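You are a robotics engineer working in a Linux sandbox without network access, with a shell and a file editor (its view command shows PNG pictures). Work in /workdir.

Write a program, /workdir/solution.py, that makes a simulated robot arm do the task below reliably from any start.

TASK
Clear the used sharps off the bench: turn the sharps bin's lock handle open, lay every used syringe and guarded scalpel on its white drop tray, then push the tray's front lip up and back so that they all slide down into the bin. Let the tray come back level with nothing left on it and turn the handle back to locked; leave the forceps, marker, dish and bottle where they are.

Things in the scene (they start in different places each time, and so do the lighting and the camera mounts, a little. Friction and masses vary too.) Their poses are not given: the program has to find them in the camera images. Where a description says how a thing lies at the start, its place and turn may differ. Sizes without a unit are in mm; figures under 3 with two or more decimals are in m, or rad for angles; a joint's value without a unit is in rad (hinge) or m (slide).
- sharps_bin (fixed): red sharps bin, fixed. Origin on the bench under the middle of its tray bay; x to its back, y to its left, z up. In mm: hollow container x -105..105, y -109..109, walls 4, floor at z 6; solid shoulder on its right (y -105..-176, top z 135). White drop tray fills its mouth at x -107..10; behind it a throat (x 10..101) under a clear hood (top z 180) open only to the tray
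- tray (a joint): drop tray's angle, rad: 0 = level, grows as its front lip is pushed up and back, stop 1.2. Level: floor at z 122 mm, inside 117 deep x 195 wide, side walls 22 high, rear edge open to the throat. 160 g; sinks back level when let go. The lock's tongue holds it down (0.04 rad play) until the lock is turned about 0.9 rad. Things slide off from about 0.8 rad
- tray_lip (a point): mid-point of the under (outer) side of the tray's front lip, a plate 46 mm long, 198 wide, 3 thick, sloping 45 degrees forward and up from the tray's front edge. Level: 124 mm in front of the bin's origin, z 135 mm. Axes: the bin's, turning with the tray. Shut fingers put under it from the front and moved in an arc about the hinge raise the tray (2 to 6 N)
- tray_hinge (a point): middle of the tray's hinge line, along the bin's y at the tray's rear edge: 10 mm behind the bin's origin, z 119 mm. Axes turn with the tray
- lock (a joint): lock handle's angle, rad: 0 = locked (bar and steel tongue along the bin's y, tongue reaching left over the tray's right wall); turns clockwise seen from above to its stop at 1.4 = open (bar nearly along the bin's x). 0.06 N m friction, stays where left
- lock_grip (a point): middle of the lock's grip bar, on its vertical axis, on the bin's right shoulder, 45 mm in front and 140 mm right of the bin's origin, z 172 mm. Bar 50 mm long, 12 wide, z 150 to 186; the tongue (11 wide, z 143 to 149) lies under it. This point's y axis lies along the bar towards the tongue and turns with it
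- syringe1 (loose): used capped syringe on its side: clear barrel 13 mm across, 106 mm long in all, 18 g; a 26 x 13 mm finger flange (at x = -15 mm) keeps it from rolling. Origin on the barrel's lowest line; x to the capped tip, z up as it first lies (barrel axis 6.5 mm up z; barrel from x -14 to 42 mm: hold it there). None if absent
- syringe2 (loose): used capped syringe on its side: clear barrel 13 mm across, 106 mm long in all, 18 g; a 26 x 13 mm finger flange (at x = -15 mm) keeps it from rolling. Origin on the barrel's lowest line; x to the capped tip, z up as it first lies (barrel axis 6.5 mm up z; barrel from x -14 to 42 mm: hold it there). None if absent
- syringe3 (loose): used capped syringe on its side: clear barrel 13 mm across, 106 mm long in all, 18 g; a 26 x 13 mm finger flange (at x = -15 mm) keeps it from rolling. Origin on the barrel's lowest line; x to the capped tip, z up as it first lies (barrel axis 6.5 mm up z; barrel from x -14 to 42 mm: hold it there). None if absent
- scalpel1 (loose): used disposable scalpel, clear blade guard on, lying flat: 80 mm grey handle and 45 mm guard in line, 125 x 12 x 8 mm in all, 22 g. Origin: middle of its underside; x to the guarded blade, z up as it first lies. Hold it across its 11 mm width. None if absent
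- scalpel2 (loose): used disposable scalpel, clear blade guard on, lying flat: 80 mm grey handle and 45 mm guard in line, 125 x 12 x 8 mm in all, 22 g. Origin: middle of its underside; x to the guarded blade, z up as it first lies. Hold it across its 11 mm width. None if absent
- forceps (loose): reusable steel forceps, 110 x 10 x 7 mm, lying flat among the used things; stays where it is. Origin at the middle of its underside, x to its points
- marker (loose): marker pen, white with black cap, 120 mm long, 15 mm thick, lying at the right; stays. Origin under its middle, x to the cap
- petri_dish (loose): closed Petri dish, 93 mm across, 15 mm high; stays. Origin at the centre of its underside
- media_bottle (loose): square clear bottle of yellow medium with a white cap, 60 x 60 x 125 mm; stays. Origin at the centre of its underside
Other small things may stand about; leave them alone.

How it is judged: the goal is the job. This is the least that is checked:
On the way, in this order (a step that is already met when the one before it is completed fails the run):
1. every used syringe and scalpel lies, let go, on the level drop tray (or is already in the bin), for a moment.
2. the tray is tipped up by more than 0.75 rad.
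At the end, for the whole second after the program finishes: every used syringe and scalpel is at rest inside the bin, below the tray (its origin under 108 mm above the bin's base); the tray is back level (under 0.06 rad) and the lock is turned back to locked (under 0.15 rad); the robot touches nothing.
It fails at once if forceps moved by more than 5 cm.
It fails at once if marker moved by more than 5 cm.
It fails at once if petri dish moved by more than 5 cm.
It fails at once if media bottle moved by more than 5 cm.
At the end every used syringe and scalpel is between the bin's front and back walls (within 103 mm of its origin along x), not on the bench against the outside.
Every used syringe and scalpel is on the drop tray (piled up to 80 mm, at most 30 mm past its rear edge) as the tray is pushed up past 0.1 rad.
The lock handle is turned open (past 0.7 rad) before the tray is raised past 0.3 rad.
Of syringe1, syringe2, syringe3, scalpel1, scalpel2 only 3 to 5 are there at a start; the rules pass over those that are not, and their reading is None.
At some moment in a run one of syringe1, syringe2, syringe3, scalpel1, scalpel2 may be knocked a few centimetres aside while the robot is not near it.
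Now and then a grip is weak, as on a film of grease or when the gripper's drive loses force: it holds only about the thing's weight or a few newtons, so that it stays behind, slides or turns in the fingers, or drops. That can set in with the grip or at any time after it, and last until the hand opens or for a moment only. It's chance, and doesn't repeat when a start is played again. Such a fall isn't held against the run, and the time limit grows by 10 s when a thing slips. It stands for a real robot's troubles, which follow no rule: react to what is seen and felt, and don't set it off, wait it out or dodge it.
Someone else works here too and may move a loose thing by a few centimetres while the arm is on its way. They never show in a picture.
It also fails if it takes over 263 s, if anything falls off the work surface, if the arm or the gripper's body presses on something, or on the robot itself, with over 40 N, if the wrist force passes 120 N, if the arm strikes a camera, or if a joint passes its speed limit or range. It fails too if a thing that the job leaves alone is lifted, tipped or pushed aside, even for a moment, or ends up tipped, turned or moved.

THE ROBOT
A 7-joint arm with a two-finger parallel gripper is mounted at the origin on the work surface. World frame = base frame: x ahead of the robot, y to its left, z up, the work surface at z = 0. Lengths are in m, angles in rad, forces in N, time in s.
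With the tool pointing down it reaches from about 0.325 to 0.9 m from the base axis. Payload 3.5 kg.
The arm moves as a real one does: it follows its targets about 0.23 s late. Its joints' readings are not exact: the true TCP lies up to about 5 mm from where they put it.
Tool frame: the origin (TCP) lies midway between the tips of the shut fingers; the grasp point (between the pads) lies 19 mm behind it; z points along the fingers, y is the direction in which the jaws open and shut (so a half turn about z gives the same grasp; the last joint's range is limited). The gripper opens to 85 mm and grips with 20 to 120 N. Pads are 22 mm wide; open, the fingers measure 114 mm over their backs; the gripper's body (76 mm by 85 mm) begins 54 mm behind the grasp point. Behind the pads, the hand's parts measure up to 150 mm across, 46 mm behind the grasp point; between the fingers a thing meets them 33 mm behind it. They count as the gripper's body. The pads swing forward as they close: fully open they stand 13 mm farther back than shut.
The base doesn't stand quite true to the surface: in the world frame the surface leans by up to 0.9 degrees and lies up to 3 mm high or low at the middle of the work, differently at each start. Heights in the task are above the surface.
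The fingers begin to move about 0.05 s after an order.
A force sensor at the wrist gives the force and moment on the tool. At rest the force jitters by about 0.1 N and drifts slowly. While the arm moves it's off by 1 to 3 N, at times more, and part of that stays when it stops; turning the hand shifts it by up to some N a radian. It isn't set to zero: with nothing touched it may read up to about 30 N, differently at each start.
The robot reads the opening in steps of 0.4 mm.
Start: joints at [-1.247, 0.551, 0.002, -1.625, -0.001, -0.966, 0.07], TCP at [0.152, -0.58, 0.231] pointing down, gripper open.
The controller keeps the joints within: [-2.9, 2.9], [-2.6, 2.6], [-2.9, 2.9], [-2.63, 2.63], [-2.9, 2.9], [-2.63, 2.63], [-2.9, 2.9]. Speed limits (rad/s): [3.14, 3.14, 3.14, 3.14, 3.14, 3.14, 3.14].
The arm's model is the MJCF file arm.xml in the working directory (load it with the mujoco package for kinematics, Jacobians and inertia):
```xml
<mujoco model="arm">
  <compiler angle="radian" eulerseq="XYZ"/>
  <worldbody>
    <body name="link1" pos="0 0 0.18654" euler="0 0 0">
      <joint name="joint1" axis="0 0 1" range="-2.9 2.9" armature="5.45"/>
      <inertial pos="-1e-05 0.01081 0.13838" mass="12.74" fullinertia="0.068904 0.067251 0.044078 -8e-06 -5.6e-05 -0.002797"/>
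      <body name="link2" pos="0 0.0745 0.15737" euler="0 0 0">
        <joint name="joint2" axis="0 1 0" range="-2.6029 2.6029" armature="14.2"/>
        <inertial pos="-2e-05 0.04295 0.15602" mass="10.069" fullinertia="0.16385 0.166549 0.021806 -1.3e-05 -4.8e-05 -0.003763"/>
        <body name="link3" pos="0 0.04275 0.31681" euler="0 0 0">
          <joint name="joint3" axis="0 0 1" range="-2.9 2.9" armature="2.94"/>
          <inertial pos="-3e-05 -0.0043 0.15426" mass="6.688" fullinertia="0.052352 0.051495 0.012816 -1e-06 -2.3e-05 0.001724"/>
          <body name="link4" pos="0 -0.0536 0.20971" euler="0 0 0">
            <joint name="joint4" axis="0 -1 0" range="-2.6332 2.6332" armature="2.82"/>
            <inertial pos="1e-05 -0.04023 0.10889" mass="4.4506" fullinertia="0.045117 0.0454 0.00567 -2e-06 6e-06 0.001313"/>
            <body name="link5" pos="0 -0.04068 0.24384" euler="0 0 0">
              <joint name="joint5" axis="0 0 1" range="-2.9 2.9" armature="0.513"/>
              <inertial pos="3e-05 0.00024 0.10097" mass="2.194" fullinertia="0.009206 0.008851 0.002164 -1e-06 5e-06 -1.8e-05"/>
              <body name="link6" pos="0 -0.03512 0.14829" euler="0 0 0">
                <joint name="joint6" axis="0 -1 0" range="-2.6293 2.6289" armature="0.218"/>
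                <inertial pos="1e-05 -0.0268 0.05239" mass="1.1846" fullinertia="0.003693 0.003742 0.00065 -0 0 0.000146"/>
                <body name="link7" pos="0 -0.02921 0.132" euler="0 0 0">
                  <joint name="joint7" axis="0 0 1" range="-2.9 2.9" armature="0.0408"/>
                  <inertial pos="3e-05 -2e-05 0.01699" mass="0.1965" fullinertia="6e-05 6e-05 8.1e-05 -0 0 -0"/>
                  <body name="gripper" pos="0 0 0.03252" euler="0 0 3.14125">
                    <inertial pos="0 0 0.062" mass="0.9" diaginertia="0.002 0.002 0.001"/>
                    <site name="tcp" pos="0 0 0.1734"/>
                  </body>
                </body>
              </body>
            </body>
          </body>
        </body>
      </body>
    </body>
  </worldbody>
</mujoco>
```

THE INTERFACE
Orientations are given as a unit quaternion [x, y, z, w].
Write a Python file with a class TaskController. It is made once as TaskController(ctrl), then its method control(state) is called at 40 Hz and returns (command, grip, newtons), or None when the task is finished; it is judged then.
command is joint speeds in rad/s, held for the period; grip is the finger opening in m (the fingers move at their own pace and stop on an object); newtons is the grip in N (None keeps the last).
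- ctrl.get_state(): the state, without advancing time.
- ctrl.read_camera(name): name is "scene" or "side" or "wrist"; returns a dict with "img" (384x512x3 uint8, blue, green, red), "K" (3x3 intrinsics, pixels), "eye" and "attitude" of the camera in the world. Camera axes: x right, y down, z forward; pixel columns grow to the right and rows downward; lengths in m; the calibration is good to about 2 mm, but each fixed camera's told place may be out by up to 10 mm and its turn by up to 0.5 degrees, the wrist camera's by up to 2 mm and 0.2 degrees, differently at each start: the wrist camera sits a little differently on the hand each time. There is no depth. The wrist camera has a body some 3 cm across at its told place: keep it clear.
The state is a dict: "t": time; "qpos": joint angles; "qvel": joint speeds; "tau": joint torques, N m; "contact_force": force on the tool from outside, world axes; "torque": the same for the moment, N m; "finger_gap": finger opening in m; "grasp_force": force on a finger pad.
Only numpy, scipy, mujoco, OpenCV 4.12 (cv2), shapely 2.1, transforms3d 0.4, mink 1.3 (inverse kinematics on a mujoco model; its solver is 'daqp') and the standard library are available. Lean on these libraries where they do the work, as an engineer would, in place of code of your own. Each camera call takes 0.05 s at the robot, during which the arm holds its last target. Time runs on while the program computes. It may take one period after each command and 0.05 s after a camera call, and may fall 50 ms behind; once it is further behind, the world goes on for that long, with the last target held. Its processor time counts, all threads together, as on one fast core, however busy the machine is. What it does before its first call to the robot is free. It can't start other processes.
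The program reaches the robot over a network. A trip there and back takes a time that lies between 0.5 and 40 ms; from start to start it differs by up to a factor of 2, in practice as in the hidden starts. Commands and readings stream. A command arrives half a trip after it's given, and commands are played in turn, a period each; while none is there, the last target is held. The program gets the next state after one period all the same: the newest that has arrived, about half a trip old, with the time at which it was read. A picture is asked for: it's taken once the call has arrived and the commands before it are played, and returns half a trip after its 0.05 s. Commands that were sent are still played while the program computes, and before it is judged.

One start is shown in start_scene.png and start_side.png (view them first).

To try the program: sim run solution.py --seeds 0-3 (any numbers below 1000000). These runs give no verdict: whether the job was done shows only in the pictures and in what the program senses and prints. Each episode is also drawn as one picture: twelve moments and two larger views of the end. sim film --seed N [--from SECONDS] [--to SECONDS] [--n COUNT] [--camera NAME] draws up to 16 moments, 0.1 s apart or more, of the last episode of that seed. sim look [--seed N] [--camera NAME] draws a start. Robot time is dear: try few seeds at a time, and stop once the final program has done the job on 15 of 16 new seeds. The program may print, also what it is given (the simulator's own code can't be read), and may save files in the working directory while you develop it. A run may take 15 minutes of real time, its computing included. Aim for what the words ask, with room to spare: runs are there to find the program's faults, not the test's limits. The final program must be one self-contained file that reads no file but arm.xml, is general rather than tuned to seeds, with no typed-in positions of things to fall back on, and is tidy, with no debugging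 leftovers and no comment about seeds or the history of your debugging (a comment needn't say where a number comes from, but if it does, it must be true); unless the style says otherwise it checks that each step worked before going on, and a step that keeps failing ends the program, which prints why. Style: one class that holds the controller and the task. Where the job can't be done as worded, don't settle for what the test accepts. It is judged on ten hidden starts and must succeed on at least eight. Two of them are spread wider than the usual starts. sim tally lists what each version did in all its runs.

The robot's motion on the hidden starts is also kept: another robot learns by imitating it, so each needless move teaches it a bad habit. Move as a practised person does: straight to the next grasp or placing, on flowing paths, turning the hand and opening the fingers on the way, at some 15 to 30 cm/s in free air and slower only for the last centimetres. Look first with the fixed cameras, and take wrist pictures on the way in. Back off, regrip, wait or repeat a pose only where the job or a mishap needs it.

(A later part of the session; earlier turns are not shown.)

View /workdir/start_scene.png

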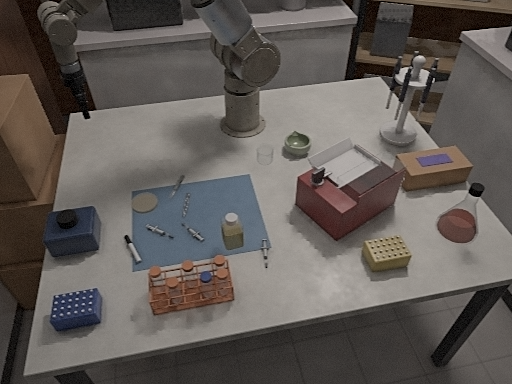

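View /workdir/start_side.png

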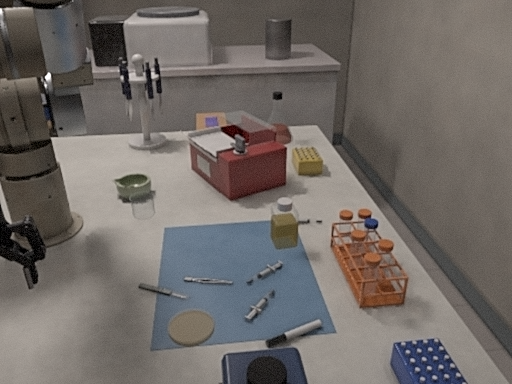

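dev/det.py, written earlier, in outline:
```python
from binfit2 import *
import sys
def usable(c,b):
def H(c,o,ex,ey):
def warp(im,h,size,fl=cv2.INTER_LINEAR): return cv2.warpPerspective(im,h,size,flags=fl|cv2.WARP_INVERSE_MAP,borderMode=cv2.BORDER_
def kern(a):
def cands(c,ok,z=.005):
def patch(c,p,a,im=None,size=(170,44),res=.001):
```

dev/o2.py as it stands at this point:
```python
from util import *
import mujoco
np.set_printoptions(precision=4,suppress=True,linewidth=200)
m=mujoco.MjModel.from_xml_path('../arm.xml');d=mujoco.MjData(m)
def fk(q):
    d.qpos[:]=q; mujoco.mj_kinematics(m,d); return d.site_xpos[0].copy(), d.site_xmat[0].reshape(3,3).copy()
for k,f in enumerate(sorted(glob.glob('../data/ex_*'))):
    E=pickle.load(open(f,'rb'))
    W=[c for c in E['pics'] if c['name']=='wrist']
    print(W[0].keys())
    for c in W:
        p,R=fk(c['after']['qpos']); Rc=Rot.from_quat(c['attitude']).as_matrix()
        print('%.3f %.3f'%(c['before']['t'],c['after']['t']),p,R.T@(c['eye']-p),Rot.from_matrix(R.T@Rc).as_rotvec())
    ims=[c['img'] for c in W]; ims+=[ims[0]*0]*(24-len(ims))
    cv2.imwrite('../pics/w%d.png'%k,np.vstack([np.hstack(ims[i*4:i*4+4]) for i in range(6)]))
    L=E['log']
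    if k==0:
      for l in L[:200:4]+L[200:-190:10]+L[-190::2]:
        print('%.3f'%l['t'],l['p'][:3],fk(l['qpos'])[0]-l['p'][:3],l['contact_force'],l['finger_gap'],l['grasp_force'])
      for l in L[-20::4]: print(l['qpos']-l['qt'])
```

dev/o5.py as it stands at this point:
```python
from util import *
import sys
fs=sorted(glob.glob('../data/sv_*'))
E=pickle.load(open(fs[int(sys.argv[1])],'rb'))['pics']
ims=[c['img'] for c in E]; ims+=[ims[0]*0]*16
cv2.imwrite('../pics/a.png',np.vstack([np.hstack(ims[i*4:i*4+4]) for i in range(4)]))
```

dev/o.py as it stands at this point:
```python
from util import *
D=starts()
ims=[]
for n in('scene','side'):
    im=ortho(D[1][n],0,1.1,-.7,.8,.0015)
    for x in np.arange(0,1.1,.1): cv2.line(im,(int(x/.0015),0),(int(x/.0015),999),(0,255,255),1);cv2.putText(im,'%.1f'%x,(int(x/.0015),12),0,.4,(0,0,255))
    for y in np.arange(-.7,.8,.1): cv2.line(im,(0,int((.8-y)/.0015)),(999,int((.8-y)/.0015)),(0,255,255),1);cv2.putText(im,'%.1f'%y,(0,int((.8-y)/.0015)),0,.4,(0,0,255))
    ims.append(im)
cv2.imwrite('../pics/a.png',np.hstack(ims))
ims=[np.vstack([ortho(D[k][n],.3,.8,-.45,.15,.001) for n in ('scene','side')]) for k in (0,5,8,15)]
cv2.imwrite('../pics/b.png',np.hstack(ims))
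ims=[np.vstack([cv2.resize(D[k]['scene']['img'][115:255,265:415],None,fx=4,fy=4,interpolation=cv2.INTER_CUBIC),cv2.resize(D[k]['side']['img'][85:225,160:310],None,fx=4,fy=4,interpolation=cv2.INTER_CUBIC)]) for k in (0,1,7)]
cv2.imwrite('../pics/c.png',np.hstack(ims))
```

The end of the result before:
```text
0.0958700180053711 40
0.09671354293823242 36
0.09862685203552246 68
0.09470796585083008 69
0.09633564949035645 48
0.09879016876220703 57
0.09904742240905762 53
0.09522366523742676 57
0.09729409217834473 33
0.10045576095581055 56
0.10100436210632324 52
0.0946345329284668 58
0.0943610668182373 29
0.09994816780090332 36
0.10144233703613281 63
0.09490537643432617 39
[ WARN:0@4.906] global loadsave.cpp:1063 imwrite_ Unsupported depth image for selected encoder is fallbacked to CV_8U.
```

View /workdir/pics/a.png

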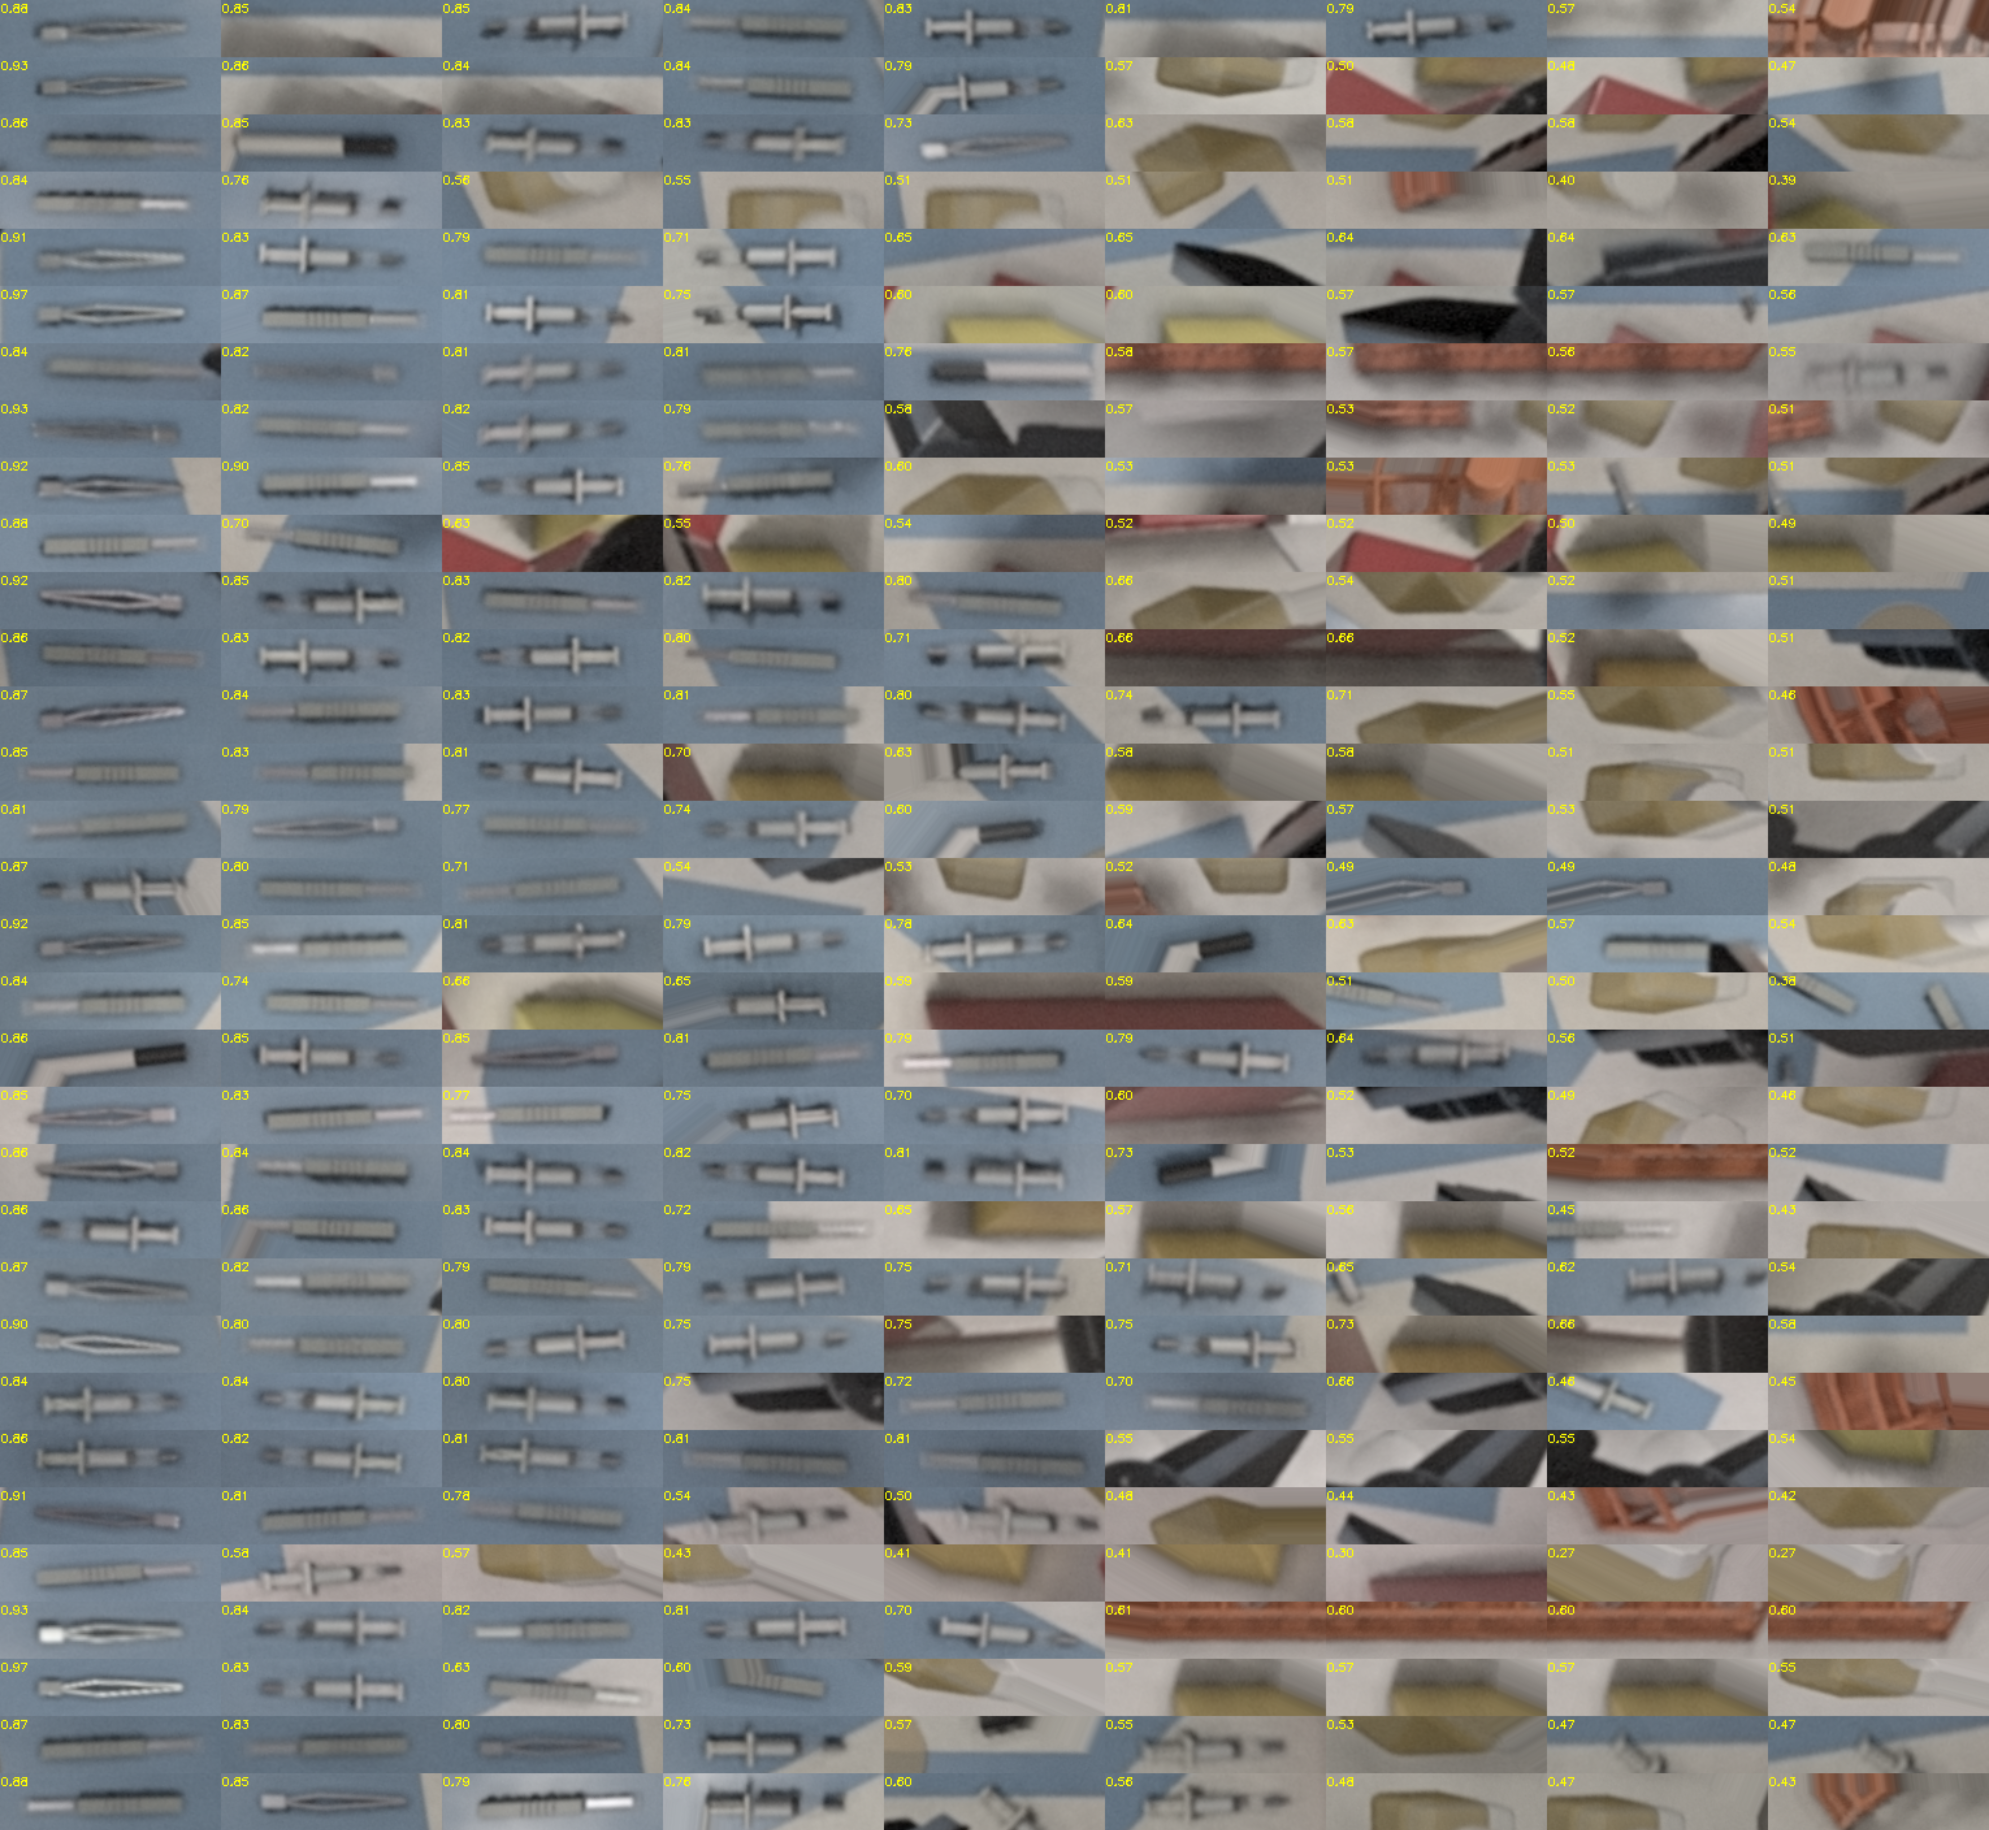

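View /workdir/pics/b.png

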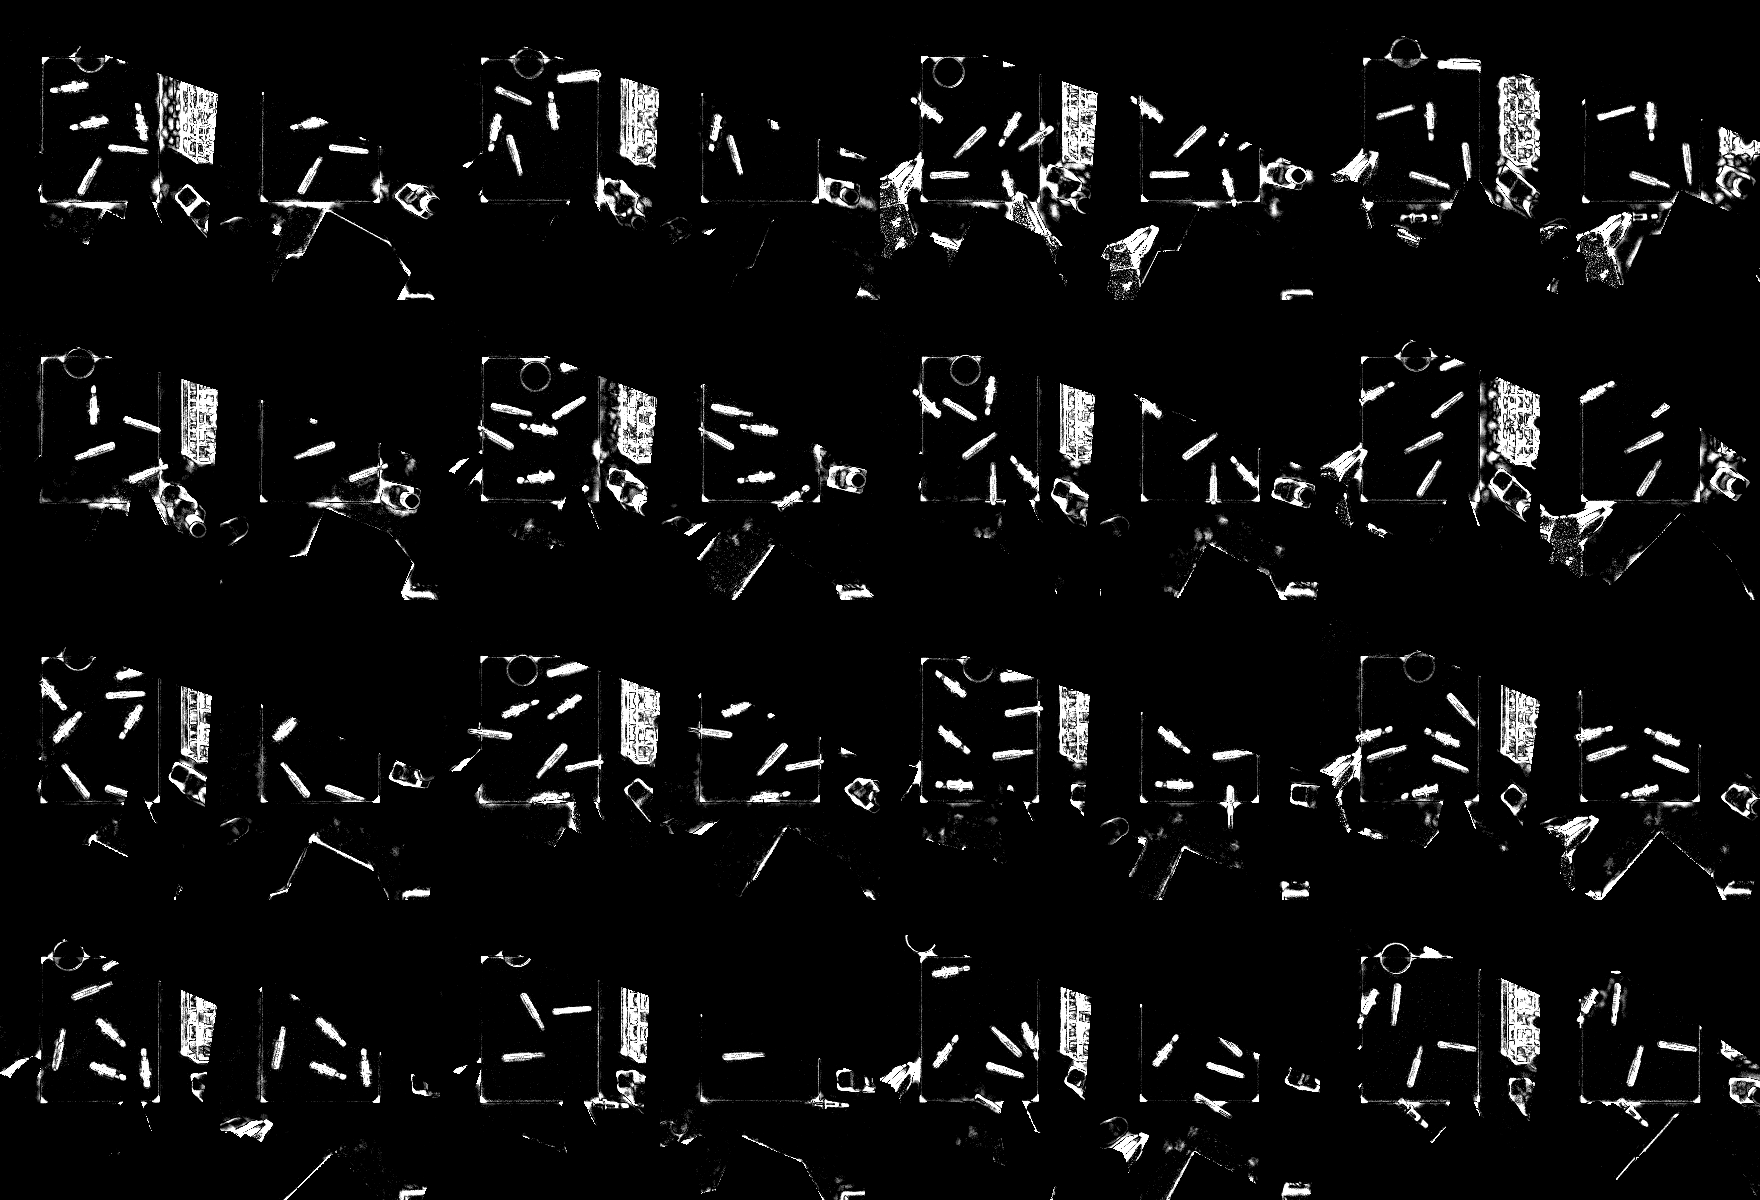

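```bash
cd /workdir/dev; cat > det2.py <<'E'
from det import *
import mujoco
M=mujoco.MjModel.from_xml_path('../arm.xml');Dd=mujoco.MjData(M)
MOUNT_P=np.array([.0779,.0157,-.1416]); MOUNT_R=Rot.from_rotvec([-.2415,-.2411,1.5559]).as_matrix()
def handmask(c):
    g=c['st']['finger_gap']/2; back=.0135*(g/.0425)**2
    cam=dict(K=c['K'],eye=MOUNT_P,attitude=Rot.from_matrix(MOUNT_R).as_quat())
    m=np.zeros((384,512),np.uint8)
    for s in (1,-1):
        P=np.array([[x,s*y,z] for x,y,z in [(.014,g-.003,.003-back),(-.014,g-.003,.003-back),(.014,g+.012,.003-back),(-.02,g-.003,-.05),(.02,g+.032,-.04-back),(.022,.08,-.075),(-.02,.08,-.1),(-.02,.01,-.09)]])
        cv2.fillConvexPoly(m,cv2.convexHull(proj(cam,P).astype(np.int32)),1)
    m[330:]=1
    return m
def usable(c,b):
    bad=handmask(c) if c['name']=='wrist' else np.zeros((384,512),np.uint8)
    for part in BOXES+[TRAY]:
        P=place(b,part); 
        if ((P-c['eye'])@Rot.from_quat(c['attitude']).as_matrix()[:,2]).min()<.02: continue
        cv2.fillConvexPoly(bad,cv2.convexHull(proj(c,P).astype(np.int32)),1)
    hsv=cv2.cvtColor(cv2.blur(c['img'],(3,3)),cv2.COLOR_BGR2HSV)
    warm=cv2.inRange(hsv,(0,85,40),(45,255,255))|cv2.inRange(hsv,(165,85,40),(180,255,255))
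    bad|=cv2.dilate(cv2.morphologyEx(warm,cv2.MORPH_CLOSE,np.ones((11,11))),np.ones((3,3)))&1
    return 1-bad
# x0,x1,halfwidth0,halfwidth1,grey
SHAPES={
'syringe':[(-53,-50,7.5,7.5,1.),(-50,-21,4,4,1.),(-22,-18,13,13,1.),(-18,17,5.5,5.5,1.),(17,23,5.5,5.5,.45),(23,38,4,3,.7),(38,53,3.5,2.5,.4)],
'scalpel':[(-62,17,5.5,5.5,.75),(17,58,3,3,.9)]+[(x,x+1.5,5,5,.55) for x in(-28,-21,-14,-7)],
'forceps':[(-55,-38,5,5,.85),(-38,-5,3,6.5,.85),(-5,55,6.5,2,.85),(-30,-5,0,3.5,None),(-5,45,3.5,0,None)],
'marker':[(-60,20,7.5,7.5,1.1),(20,60,8,8,.15)]}
PX=1.5
TW,TH=94,25
def draw(parts,bg):
    im=np.zeros((TH*6,TW*6,3),np.float32)+bg
    for x0,x1,w0,w1,g in parts:
        p=np.array([[x0,-w0],[x1,-w1],[x1,w1],[x0,w0]])*6/PX+[TW*3-.5,TH*3-.5]
        cv2.fillConvexPoly(im,np.round(p).astype(np.int32),bg if g is None else (160*g,)*3)
    return cv2.GaussianBlur(cv2.resize(im,(TW,TH),interpolation=cv2.INTER_AREA),(0,0),.6)
def feat(im):
    im=cv2.GaussianBlur(np.log(im.astype(np.float32)+20),(0,0),.6)
    gx=cv2.Sobel(im,-1,1,0,scale=1/8);gy=cv2.Sobel(im,-1,0,1,scale=1/8)
    k=np.ones((1,3))/3
    xx=cv2.transform(gx*gx,k);yy=cv2.transform(gy*gy,k); n=xx+yy+TAU**2
    L=cv2.transform(im,k); L=L-cv2.GaussianBlur(L,(0,0),2.5)
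    C=im[...,2]-im[...,0]; C=C-cv2.GaussianBlur(C,(0,0),4)
    return cv2.merge([WX*xx/n,yy/n,WL*np.tanh(L/.08),WC*np.tanh(C/.1)])
TAU=.03;WX=1.5;WL=.6;WC=.5
def mk():
    T=[]
    for k,parts in SHAPES.items():
        f=feat(draw(parts,(140,120,100)))
        T+= [(k,0,f),(k,1,np.ascontiguousarray(f[::-1,::-1]))]
    return T
TEM=mk()
def classify(c,p,a,angs=(-.06,0,.06)):
    res={}
    for da in angs:
        F=feat(patch(c,p,a+da,size=(TW+30,TH+8),res=PX/1000))
        for k,fl,t in TEM:
            r=cv2.matchTemplate(F,t,cv2.TM_CCOEFF_NORMED); _,s,_,(x,y)=cv2.minMaxLoc(r)
            if s>res.get(k,(-1,))[0]:
                u,v=(x-15)*PX/1000,(y-4)*PX/1000; A=a+da
                res[k]=(s,p+[u*np.cos(A)-v*np.sin(A),u*np.sin(A)+v*np.cos(A),0],A+fl*np.pi)
    return res
if __name__=='__main__':
    out=[];ms=[]
    for f in sorted(glob.glob('../data/sv_*')):
        E,b=load(f)
        for i in (4,5,6,7,8,9,10,11):
            if i>=len(E): continue
            c=E[i];ok=usable(c,b);C,d=cands(c,ok); kept=[]
            if f.endswith('4668.pkl'): ms.append(c['img']*(1+ok[...,None])//1//2+c['img']//2*0 if 0 else np.where(ok[...,None],c['img'],c['img']//2+np.uint8([0,90,0])))
            for p,a,s in C:
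                if s<.3: break
                if any(np.linalg.norm(p-q)<.03 for q in kept): continue
                kept.append(p)
                r=classify(c,p,a); k=max(r,key=lambda k:r[k][0])
                vis=patch(c,r[k][1],r[k][2],ok,size=(110,12)).mean()
                out.append(dict(f=f,i=i,k=k,r=r,s=s,vis=vis,im=patch(c,r[k][1],r[k][2],size=(150,40))))
    pickle.dump(out,open('../data/out.pkl','wb'))
    cv2.imwrite('../pics/b.png',np.vstack([np.hstack(ms[:4]),np.hstack((ms+ms)[4:8])]))
    av=[]
    for k in SHAPES:
        L=[o for o in out if o['k']==k and o['vis']>.9]; L.sort(key=lambda o:-o['r'][k][0]); print(k,len(L),np.round([o['r'][k][0] for o in L[::10]],2))
        im=cv2.resize(np.mean([o['im'] for o in L[:40]],0).astype(np.uint8),None,fx=10,fy=10,interpolation=cv2.INTER_CUBIC)
        for x in range(-70,71,10): im[:30,750+x*10]=0; cv2.putText(im,str(x),(750+x*10,45),0,.5,(0,255,255))
        for y in range(-15,16,5): im[200+y*10,:80]=0
        av.append(im)
    cv2.imwrite('../pics/a.png',np.vstack(av))
E
time python det2.py
```

View /workdir/pics/a.png

View /workdir/pics/b.png

```text
syringe 244 [0.68 0.65 0.64 0.63 0.62 0.61 0.61 0.6  0.59 0.58 0.57 0.55 0.53 0.5  0.46 0.42 0.4  0.36 0.24 0.2  0.18 0.17 0.15 0.14 0.12]
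scalpel 189 [0.59 0.53 0.51 0.5  0.48 0.46 0.44 0.43 0.4  0.38 0.35 0.31 0.29 0.27 0.26 0.24 0.22 0.19 0.17]
forceps 239 [0.72 0.62 0.59 0.52 0.49 0.47 0.46 0.44 0.42 0.39 0.38 0.36 0.33 0.31 0.29 0.27 0.26 0.24 0.23 0.22 0.21 0.2  0.19 0.16]
marker 225 [0.75 0.57 0.52 0.44 0.37 0.33 0.31 0.27 0.26 0.25 0.24 0.23 0.22 0.21 0.2  0.19 0.18 0.17 0.16 0.16 0.15 0.14 0.11]

real	0m54.069s
user	0m54.505s
sys	0m0.085s
```

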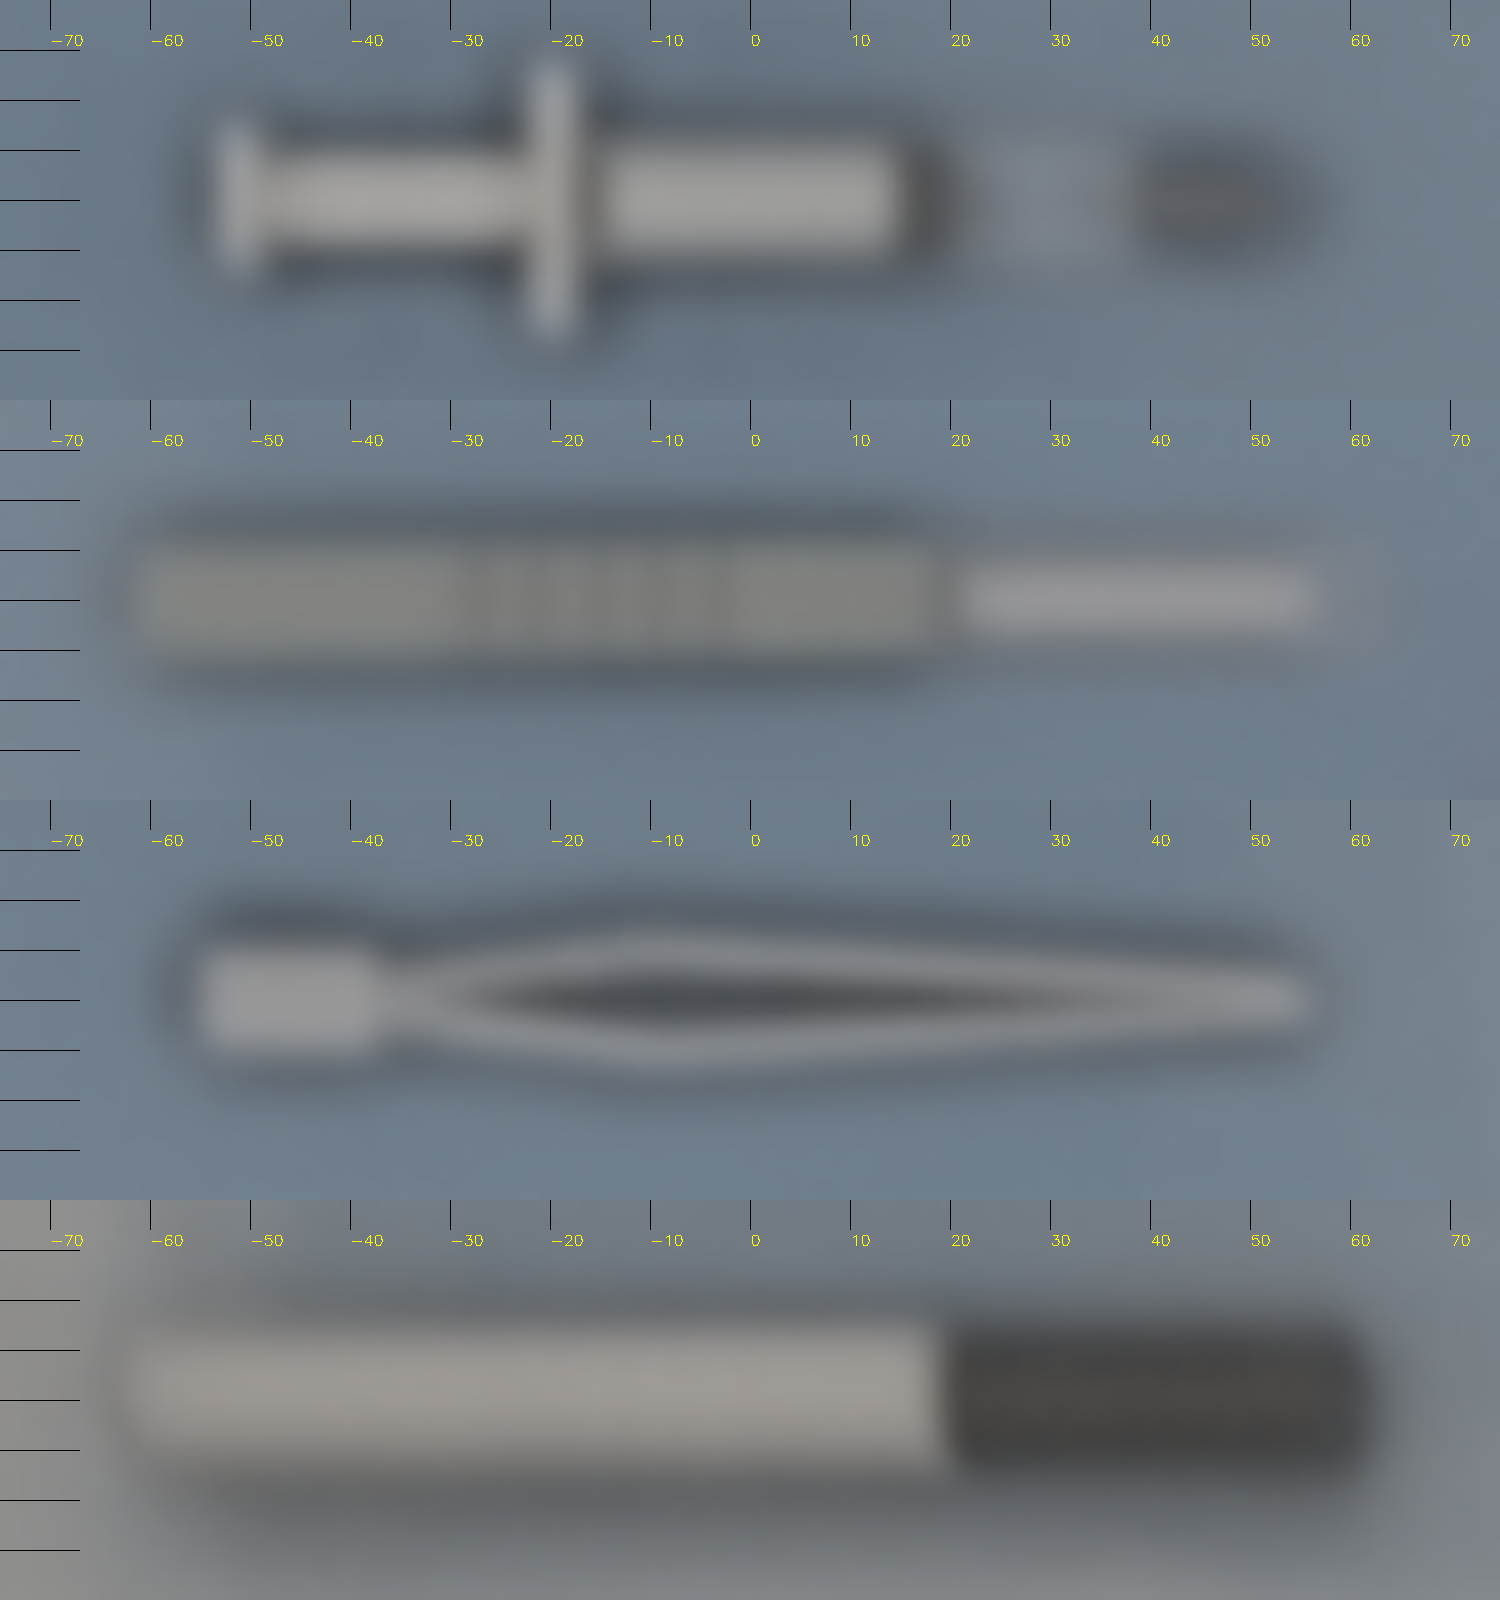

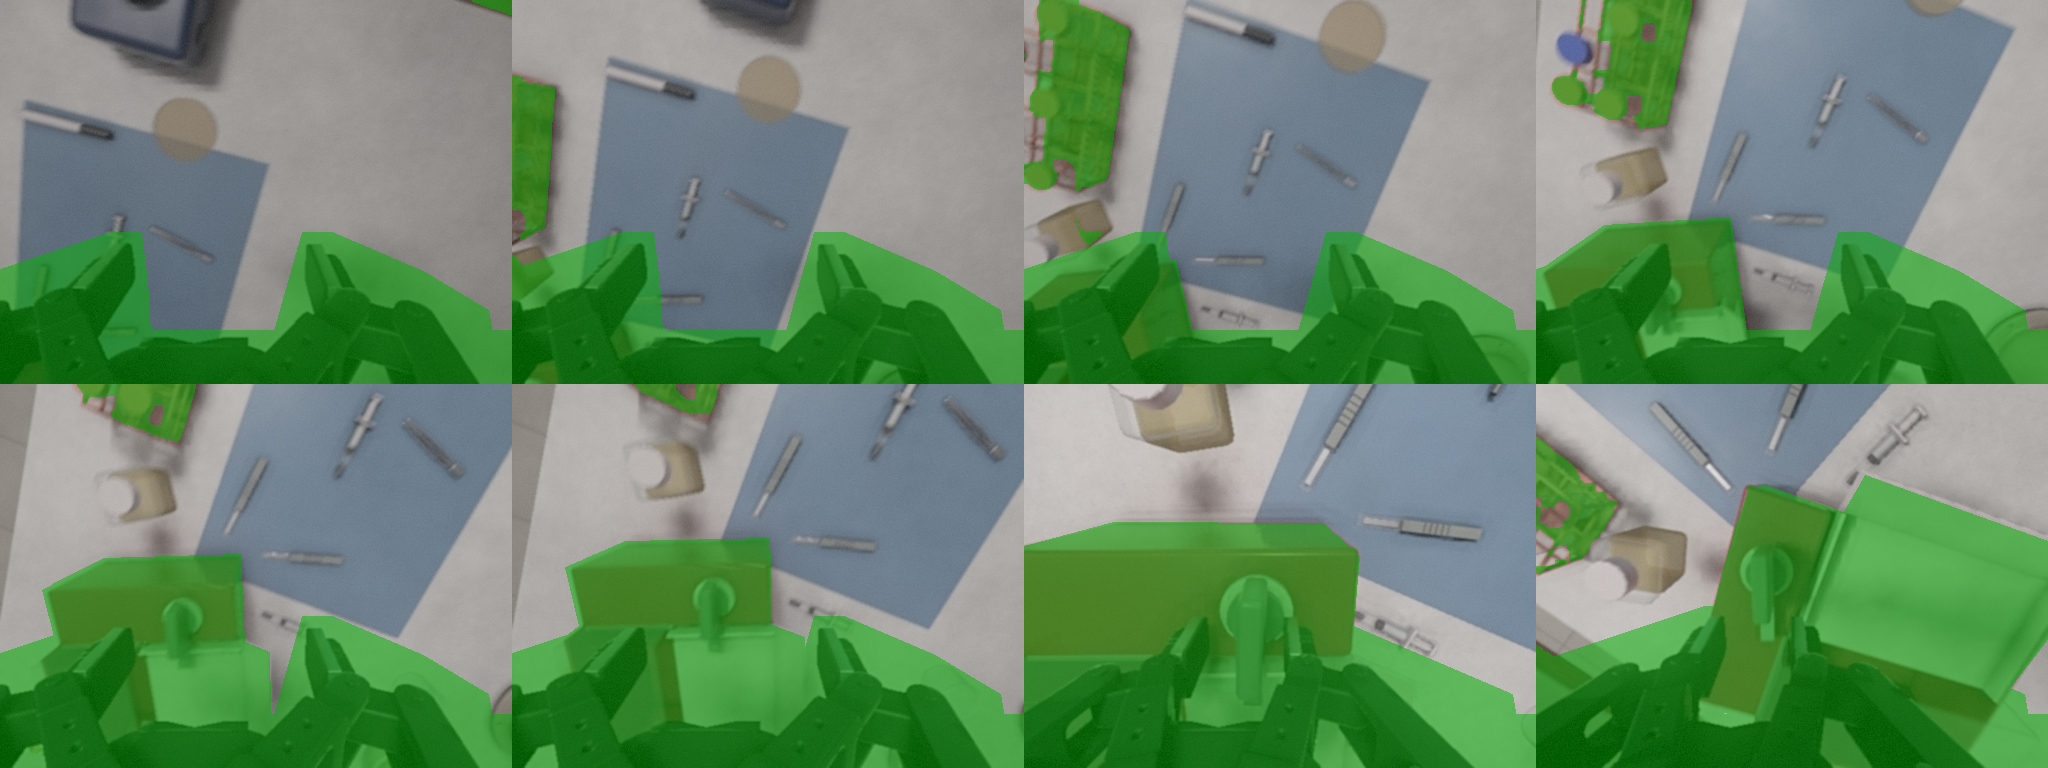

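```bash
cd /workdir/dev; cat > det3.py <<'E'
import os; os.environ['OPENBLAS_NUM_THREADS']='1'
from det2 import *
import det2
from numpy.lib.stride_tricks import sliding_window_view
def handmask(c):
    g=c['st']['finger_gap']/2; back=.0135*(g/.0425)**2
    cam=dict(K=c['K'],eye=MOUNT_P,attitude=Rot.from_matrix(MOUNT_R).as_quat())
    m=np.zeros((384,512),np.uint8)
    for s in (1,-1):
        P=np.array([[x,s*y,z] for x,y,z in [(.013,g-.002,.001-back),(-.013,g-.002,.001-back),(.013,g+.010,.001-back),(-.02,g+.002,-.05),(.015,g+.026,-.046-back),(.012,.08,-.085),(-.02,.08,-.1),(-.02,.01,-.09)]])
        cv2.fillConvexPoly(m,cv2.convexHull(proj(cam,P).astype(np.int32)),1)
    m[333:]=1
    return m
det2.handmask=handmask
SHAPES={
'syringe':[(-53,-49,7,7,1.),(-49,-21,4.5,4.5,1.),(-22,-18,13,13,1.),(-17,15,5.5,5.5,1.),(15,21,5.5,5.5,.45),(21,38,5.5,5,.8),(38,54,5,3,.5)],
'scalpel':[(-62,19,5.5,5.5,.8),(21,57,3,3,.95)]+[(x,x+1.5,5,5,.65) for x in(-28,-22,-16,-10,-4)],
'forceps':[(-55,-37,5,5,.9),(-37,-9,2.5,6.5,.85),(-9,55,6.5,2.5,.85),(-30,-9,0,3.3,.42),(-9,38,3.3,0,.42)],
'marker':[(-61,19,7,7,1.),(19,61,7.5,7.5,.35)]}
TW,TH=140,36
def draw(parts,bg,shift,blur,shade):
    im=np.zeros((TH*4,TW*4),np.float32)
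    for x0,x1,w0,w1,g in parts:
        p=np.array([[x0,-w0],[x1,-w1],[x1,w1],[x0,w0]])*4+[TW*2-.5,TH*2-.5]
        cv2.fillConvexPoly(im,np.round(p).astype(np.int32),160*g)
    a=cv2.resize((im>0).astype(np.float32),(TW,TH),interpolation=cv2.INTER_AREA); im=cv2.resize(im,(TW,TH),interpolation=cv2.INTER_AREA)
    sh=1-shade*np.clip(1.6*cv2.GaussianBlur(np.roll(a,shift,0),(0,0),2.),0,1)
    return cv2.GaussianBlur((im[...,None]+((1-a)*sh)[...,None]*np.float32(bg)),(0,0),blur)
P=dict(TAU=.02,WX=1.5,WY=.7,WL=.8,WC=.6,LS=3.,LT=.06)
K3=np.ones((1,3))/3
def feat(im):
    im=cv2.log(im.astype(np.float32)+20); im=cv2.GaussianBlur(im,(5,5),.8)
    gx=cv2.Sobel(im,-1,1,0,scale=1/8);gy=cv2.Sobel(im,-1,0,1,scale=1/8)
    xx=cv2.transform(gx*gx,K3);yy=cv2.transform(gy*gy,K3); n=xx+yy+P['TAU']**2
    L=cv2.transform(im,K3); L=L-cv2.GaussianBlur(L,(0,0),P['LS'])
    C=im[...,2]-im[...,0]; C=C-cv2.GaussianBlur(C,(0,0),5)
    F=cv2.merge([P['WX']*xx/n,P['WY']*yy/n,P['WL']*np.tanh(L/P['LT']),P['WC']*np.tanh(C/.1)])
    return cv2.resize(F,None,fx=.5,fy=.5,interpolation=cv2.INTER_AREA)
def mk():
    T=[];names=[]
    for k,parts in SHAPES.items():
      for bg in ((140,122,105),(165,165,165)):
        f=np.mean([feat(draw(parts,bg,s,b,.25)) for s in (-2,0,2) for b in (.8,1.4)],0)
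        f-=f.mean((0,1)); f/=np.linalg.norm(f)
        T+=[f,f[::-1,::-1]]
    return np.array(T).reshape(len(T),-1)
TEM=mk(); KINDS=list(SHAPES)
def classify(c,p,a,angs=(-.07,0,.07)):
    S=[]
    for da in angs:
        F=feat(patch(c,p,a+da,size=(TW+44,TH+12)))
        W=sliding_window_view(F,(TH//2,TW//2,4))[:,:,0]; sh=W.shape[:2]
        W=W.reshape(sh[0]*sh[1],-1)
        s1,s2=cv2.integral2(F,sdepth=cv2.CV_64F); h,w=TH//2,TW//2
        box=lambda s:s[h:,w:]-s[:-h,w:]-s[h:,:-w]+s[:-h,:-w]
        var=(box(s2)-box(s1)**2/(h*w)).sum(2)
        S.append((W@TEM.T).reshape(*sh,-1)/np.sqrt(var+10)[...,None])
    S=np.array(S); S=S.reshape(*S.shape[:3],4,4); res={}
    for k,name in enumerate(KINDS):
        s=S[:,:,:,k]; i,y,x,t=np.unravel_index(s.argmax(),s.shape)
        u,v=(x-11)*.002,(y-3)*.002; A=a+angs[i]
        res[name]=(s.max(),p+[u*np.cos(A)-v*np.sin(A),u*np.sin(A)+v*np.cos(A),0],A+t%2*np.pi)
    return res
def run(f):
    out=[]
    E,b=load(f)
    for i in range(3,len(E)):
        c=E[i]
        if c['name']!='wrist': continue
        ok=det2.usable(c,b);C,d=cands(c,ok); kept=[]
        for p,a,s in C:
            if s<.3: break
            if any(np.linalg.norm(p-q)<.03 for q in kept): continue
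            kept.append(p)
            t=time.process_time(); r=classify(c,p,a); t=time.process_time()-t; k=max(r,key=lambda k:r[k][0])
            vis=patch(c,r[k][1],r[k][2],ok,size=(110,12)).mean()
            out.append(dict(f=f,i=i,k=k,r=r,s=s,vis=vis,t=t,p0=p,a0=a,im=patch(c,r[k][1],r[k][2],size=(150,40))))
    return out
if __name__=='__main__':
    from multiprocessing import Pool
    out=sum(Pool(4).map(run,sorted(glob.glob('../data/sv_*'))),[])
    pickle.dump(out,open('../data/out.pkl','wb')); print(len(out),np.mean([o['t'] for o in out]))
    for k in SHAPES:
        L=[o for o in out if o['k']==k and o['vis']>.85]; L.sort(key=lambda o:-o['r'][k][0]); print(k,len(L),np.round([o['r'][k][0] for o in L[::10]],2))
    ims=[]
    for k in SHAPES:
        L=[o for o in out if o['k']==k and o['vis']>.85 and .3<o['r'][k][0]<.58]; L.sort(key=lambda o:-o['r'][k][0])
        for o in L[:130]:
            im=o['im'].copy(); sc=sorted(v[0] for v in o['r'].values()); cv2.putText(im,'%s %.2f %.2f'%(k[:2],sc[-1],sc[-2]),(0,9),0,.35,(0,255,255)); ims.append(im)
        ims+=[ims[0]*0]*(-len(ims)%12)
    cv2.imwrite('../pics/a.png',np.vstack([np.hstack(ims[i:i+12]) for i in range(0,len(ims),12)]))
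E
time python det3.py
```

View /workdir/pics/a.png

```text
1524 0.0019111263326771646
syringe 285 [0.78 0.76 0.74 0.73 0.72 0.7  0.69 0.68 0.67 0.66 0.66 0.64 0.62 0.6  0.58 0.56 0.53 0.48 0.44 0.3  0.26 0.24 0.21 0.2  0.19 0.18 0.17 0.16 0.14]
scalpel 269 [0.78 0.73 0.69 0.68 0.66 0.64 0.63 0.62 0.61 0.58 0.56 0.54 0.46 0.44 0.42 0.42 0.41 0.4  0.38 0.37 0.34 0.32 0.3  0.29 0.26 0.22 0.19]
forceps 342 [0.82 0.72 0.69 0.67 0.61 0.59 0.57 0.54 0.48 0.47 0.45 0.44 0.42 0.41 0.4  0.39 0.39 0.38 0.37 0.36 0.35 0.34 0.34 0.33 0.31 0.31 0.3  0.29 0.29 0.27 0.26 0.24 0.22 0.2  0.15]
marker 181 [0.79 0.68 0.62 0.54 0.39 0.36 0.33 0.3  0.28 0.27 0.25 0.24 0.23 0.22 0.2  0.19 0.18 0.16 0.14]

real	0m5.323s
user	0m18.549s
sys	0m0.196s
```

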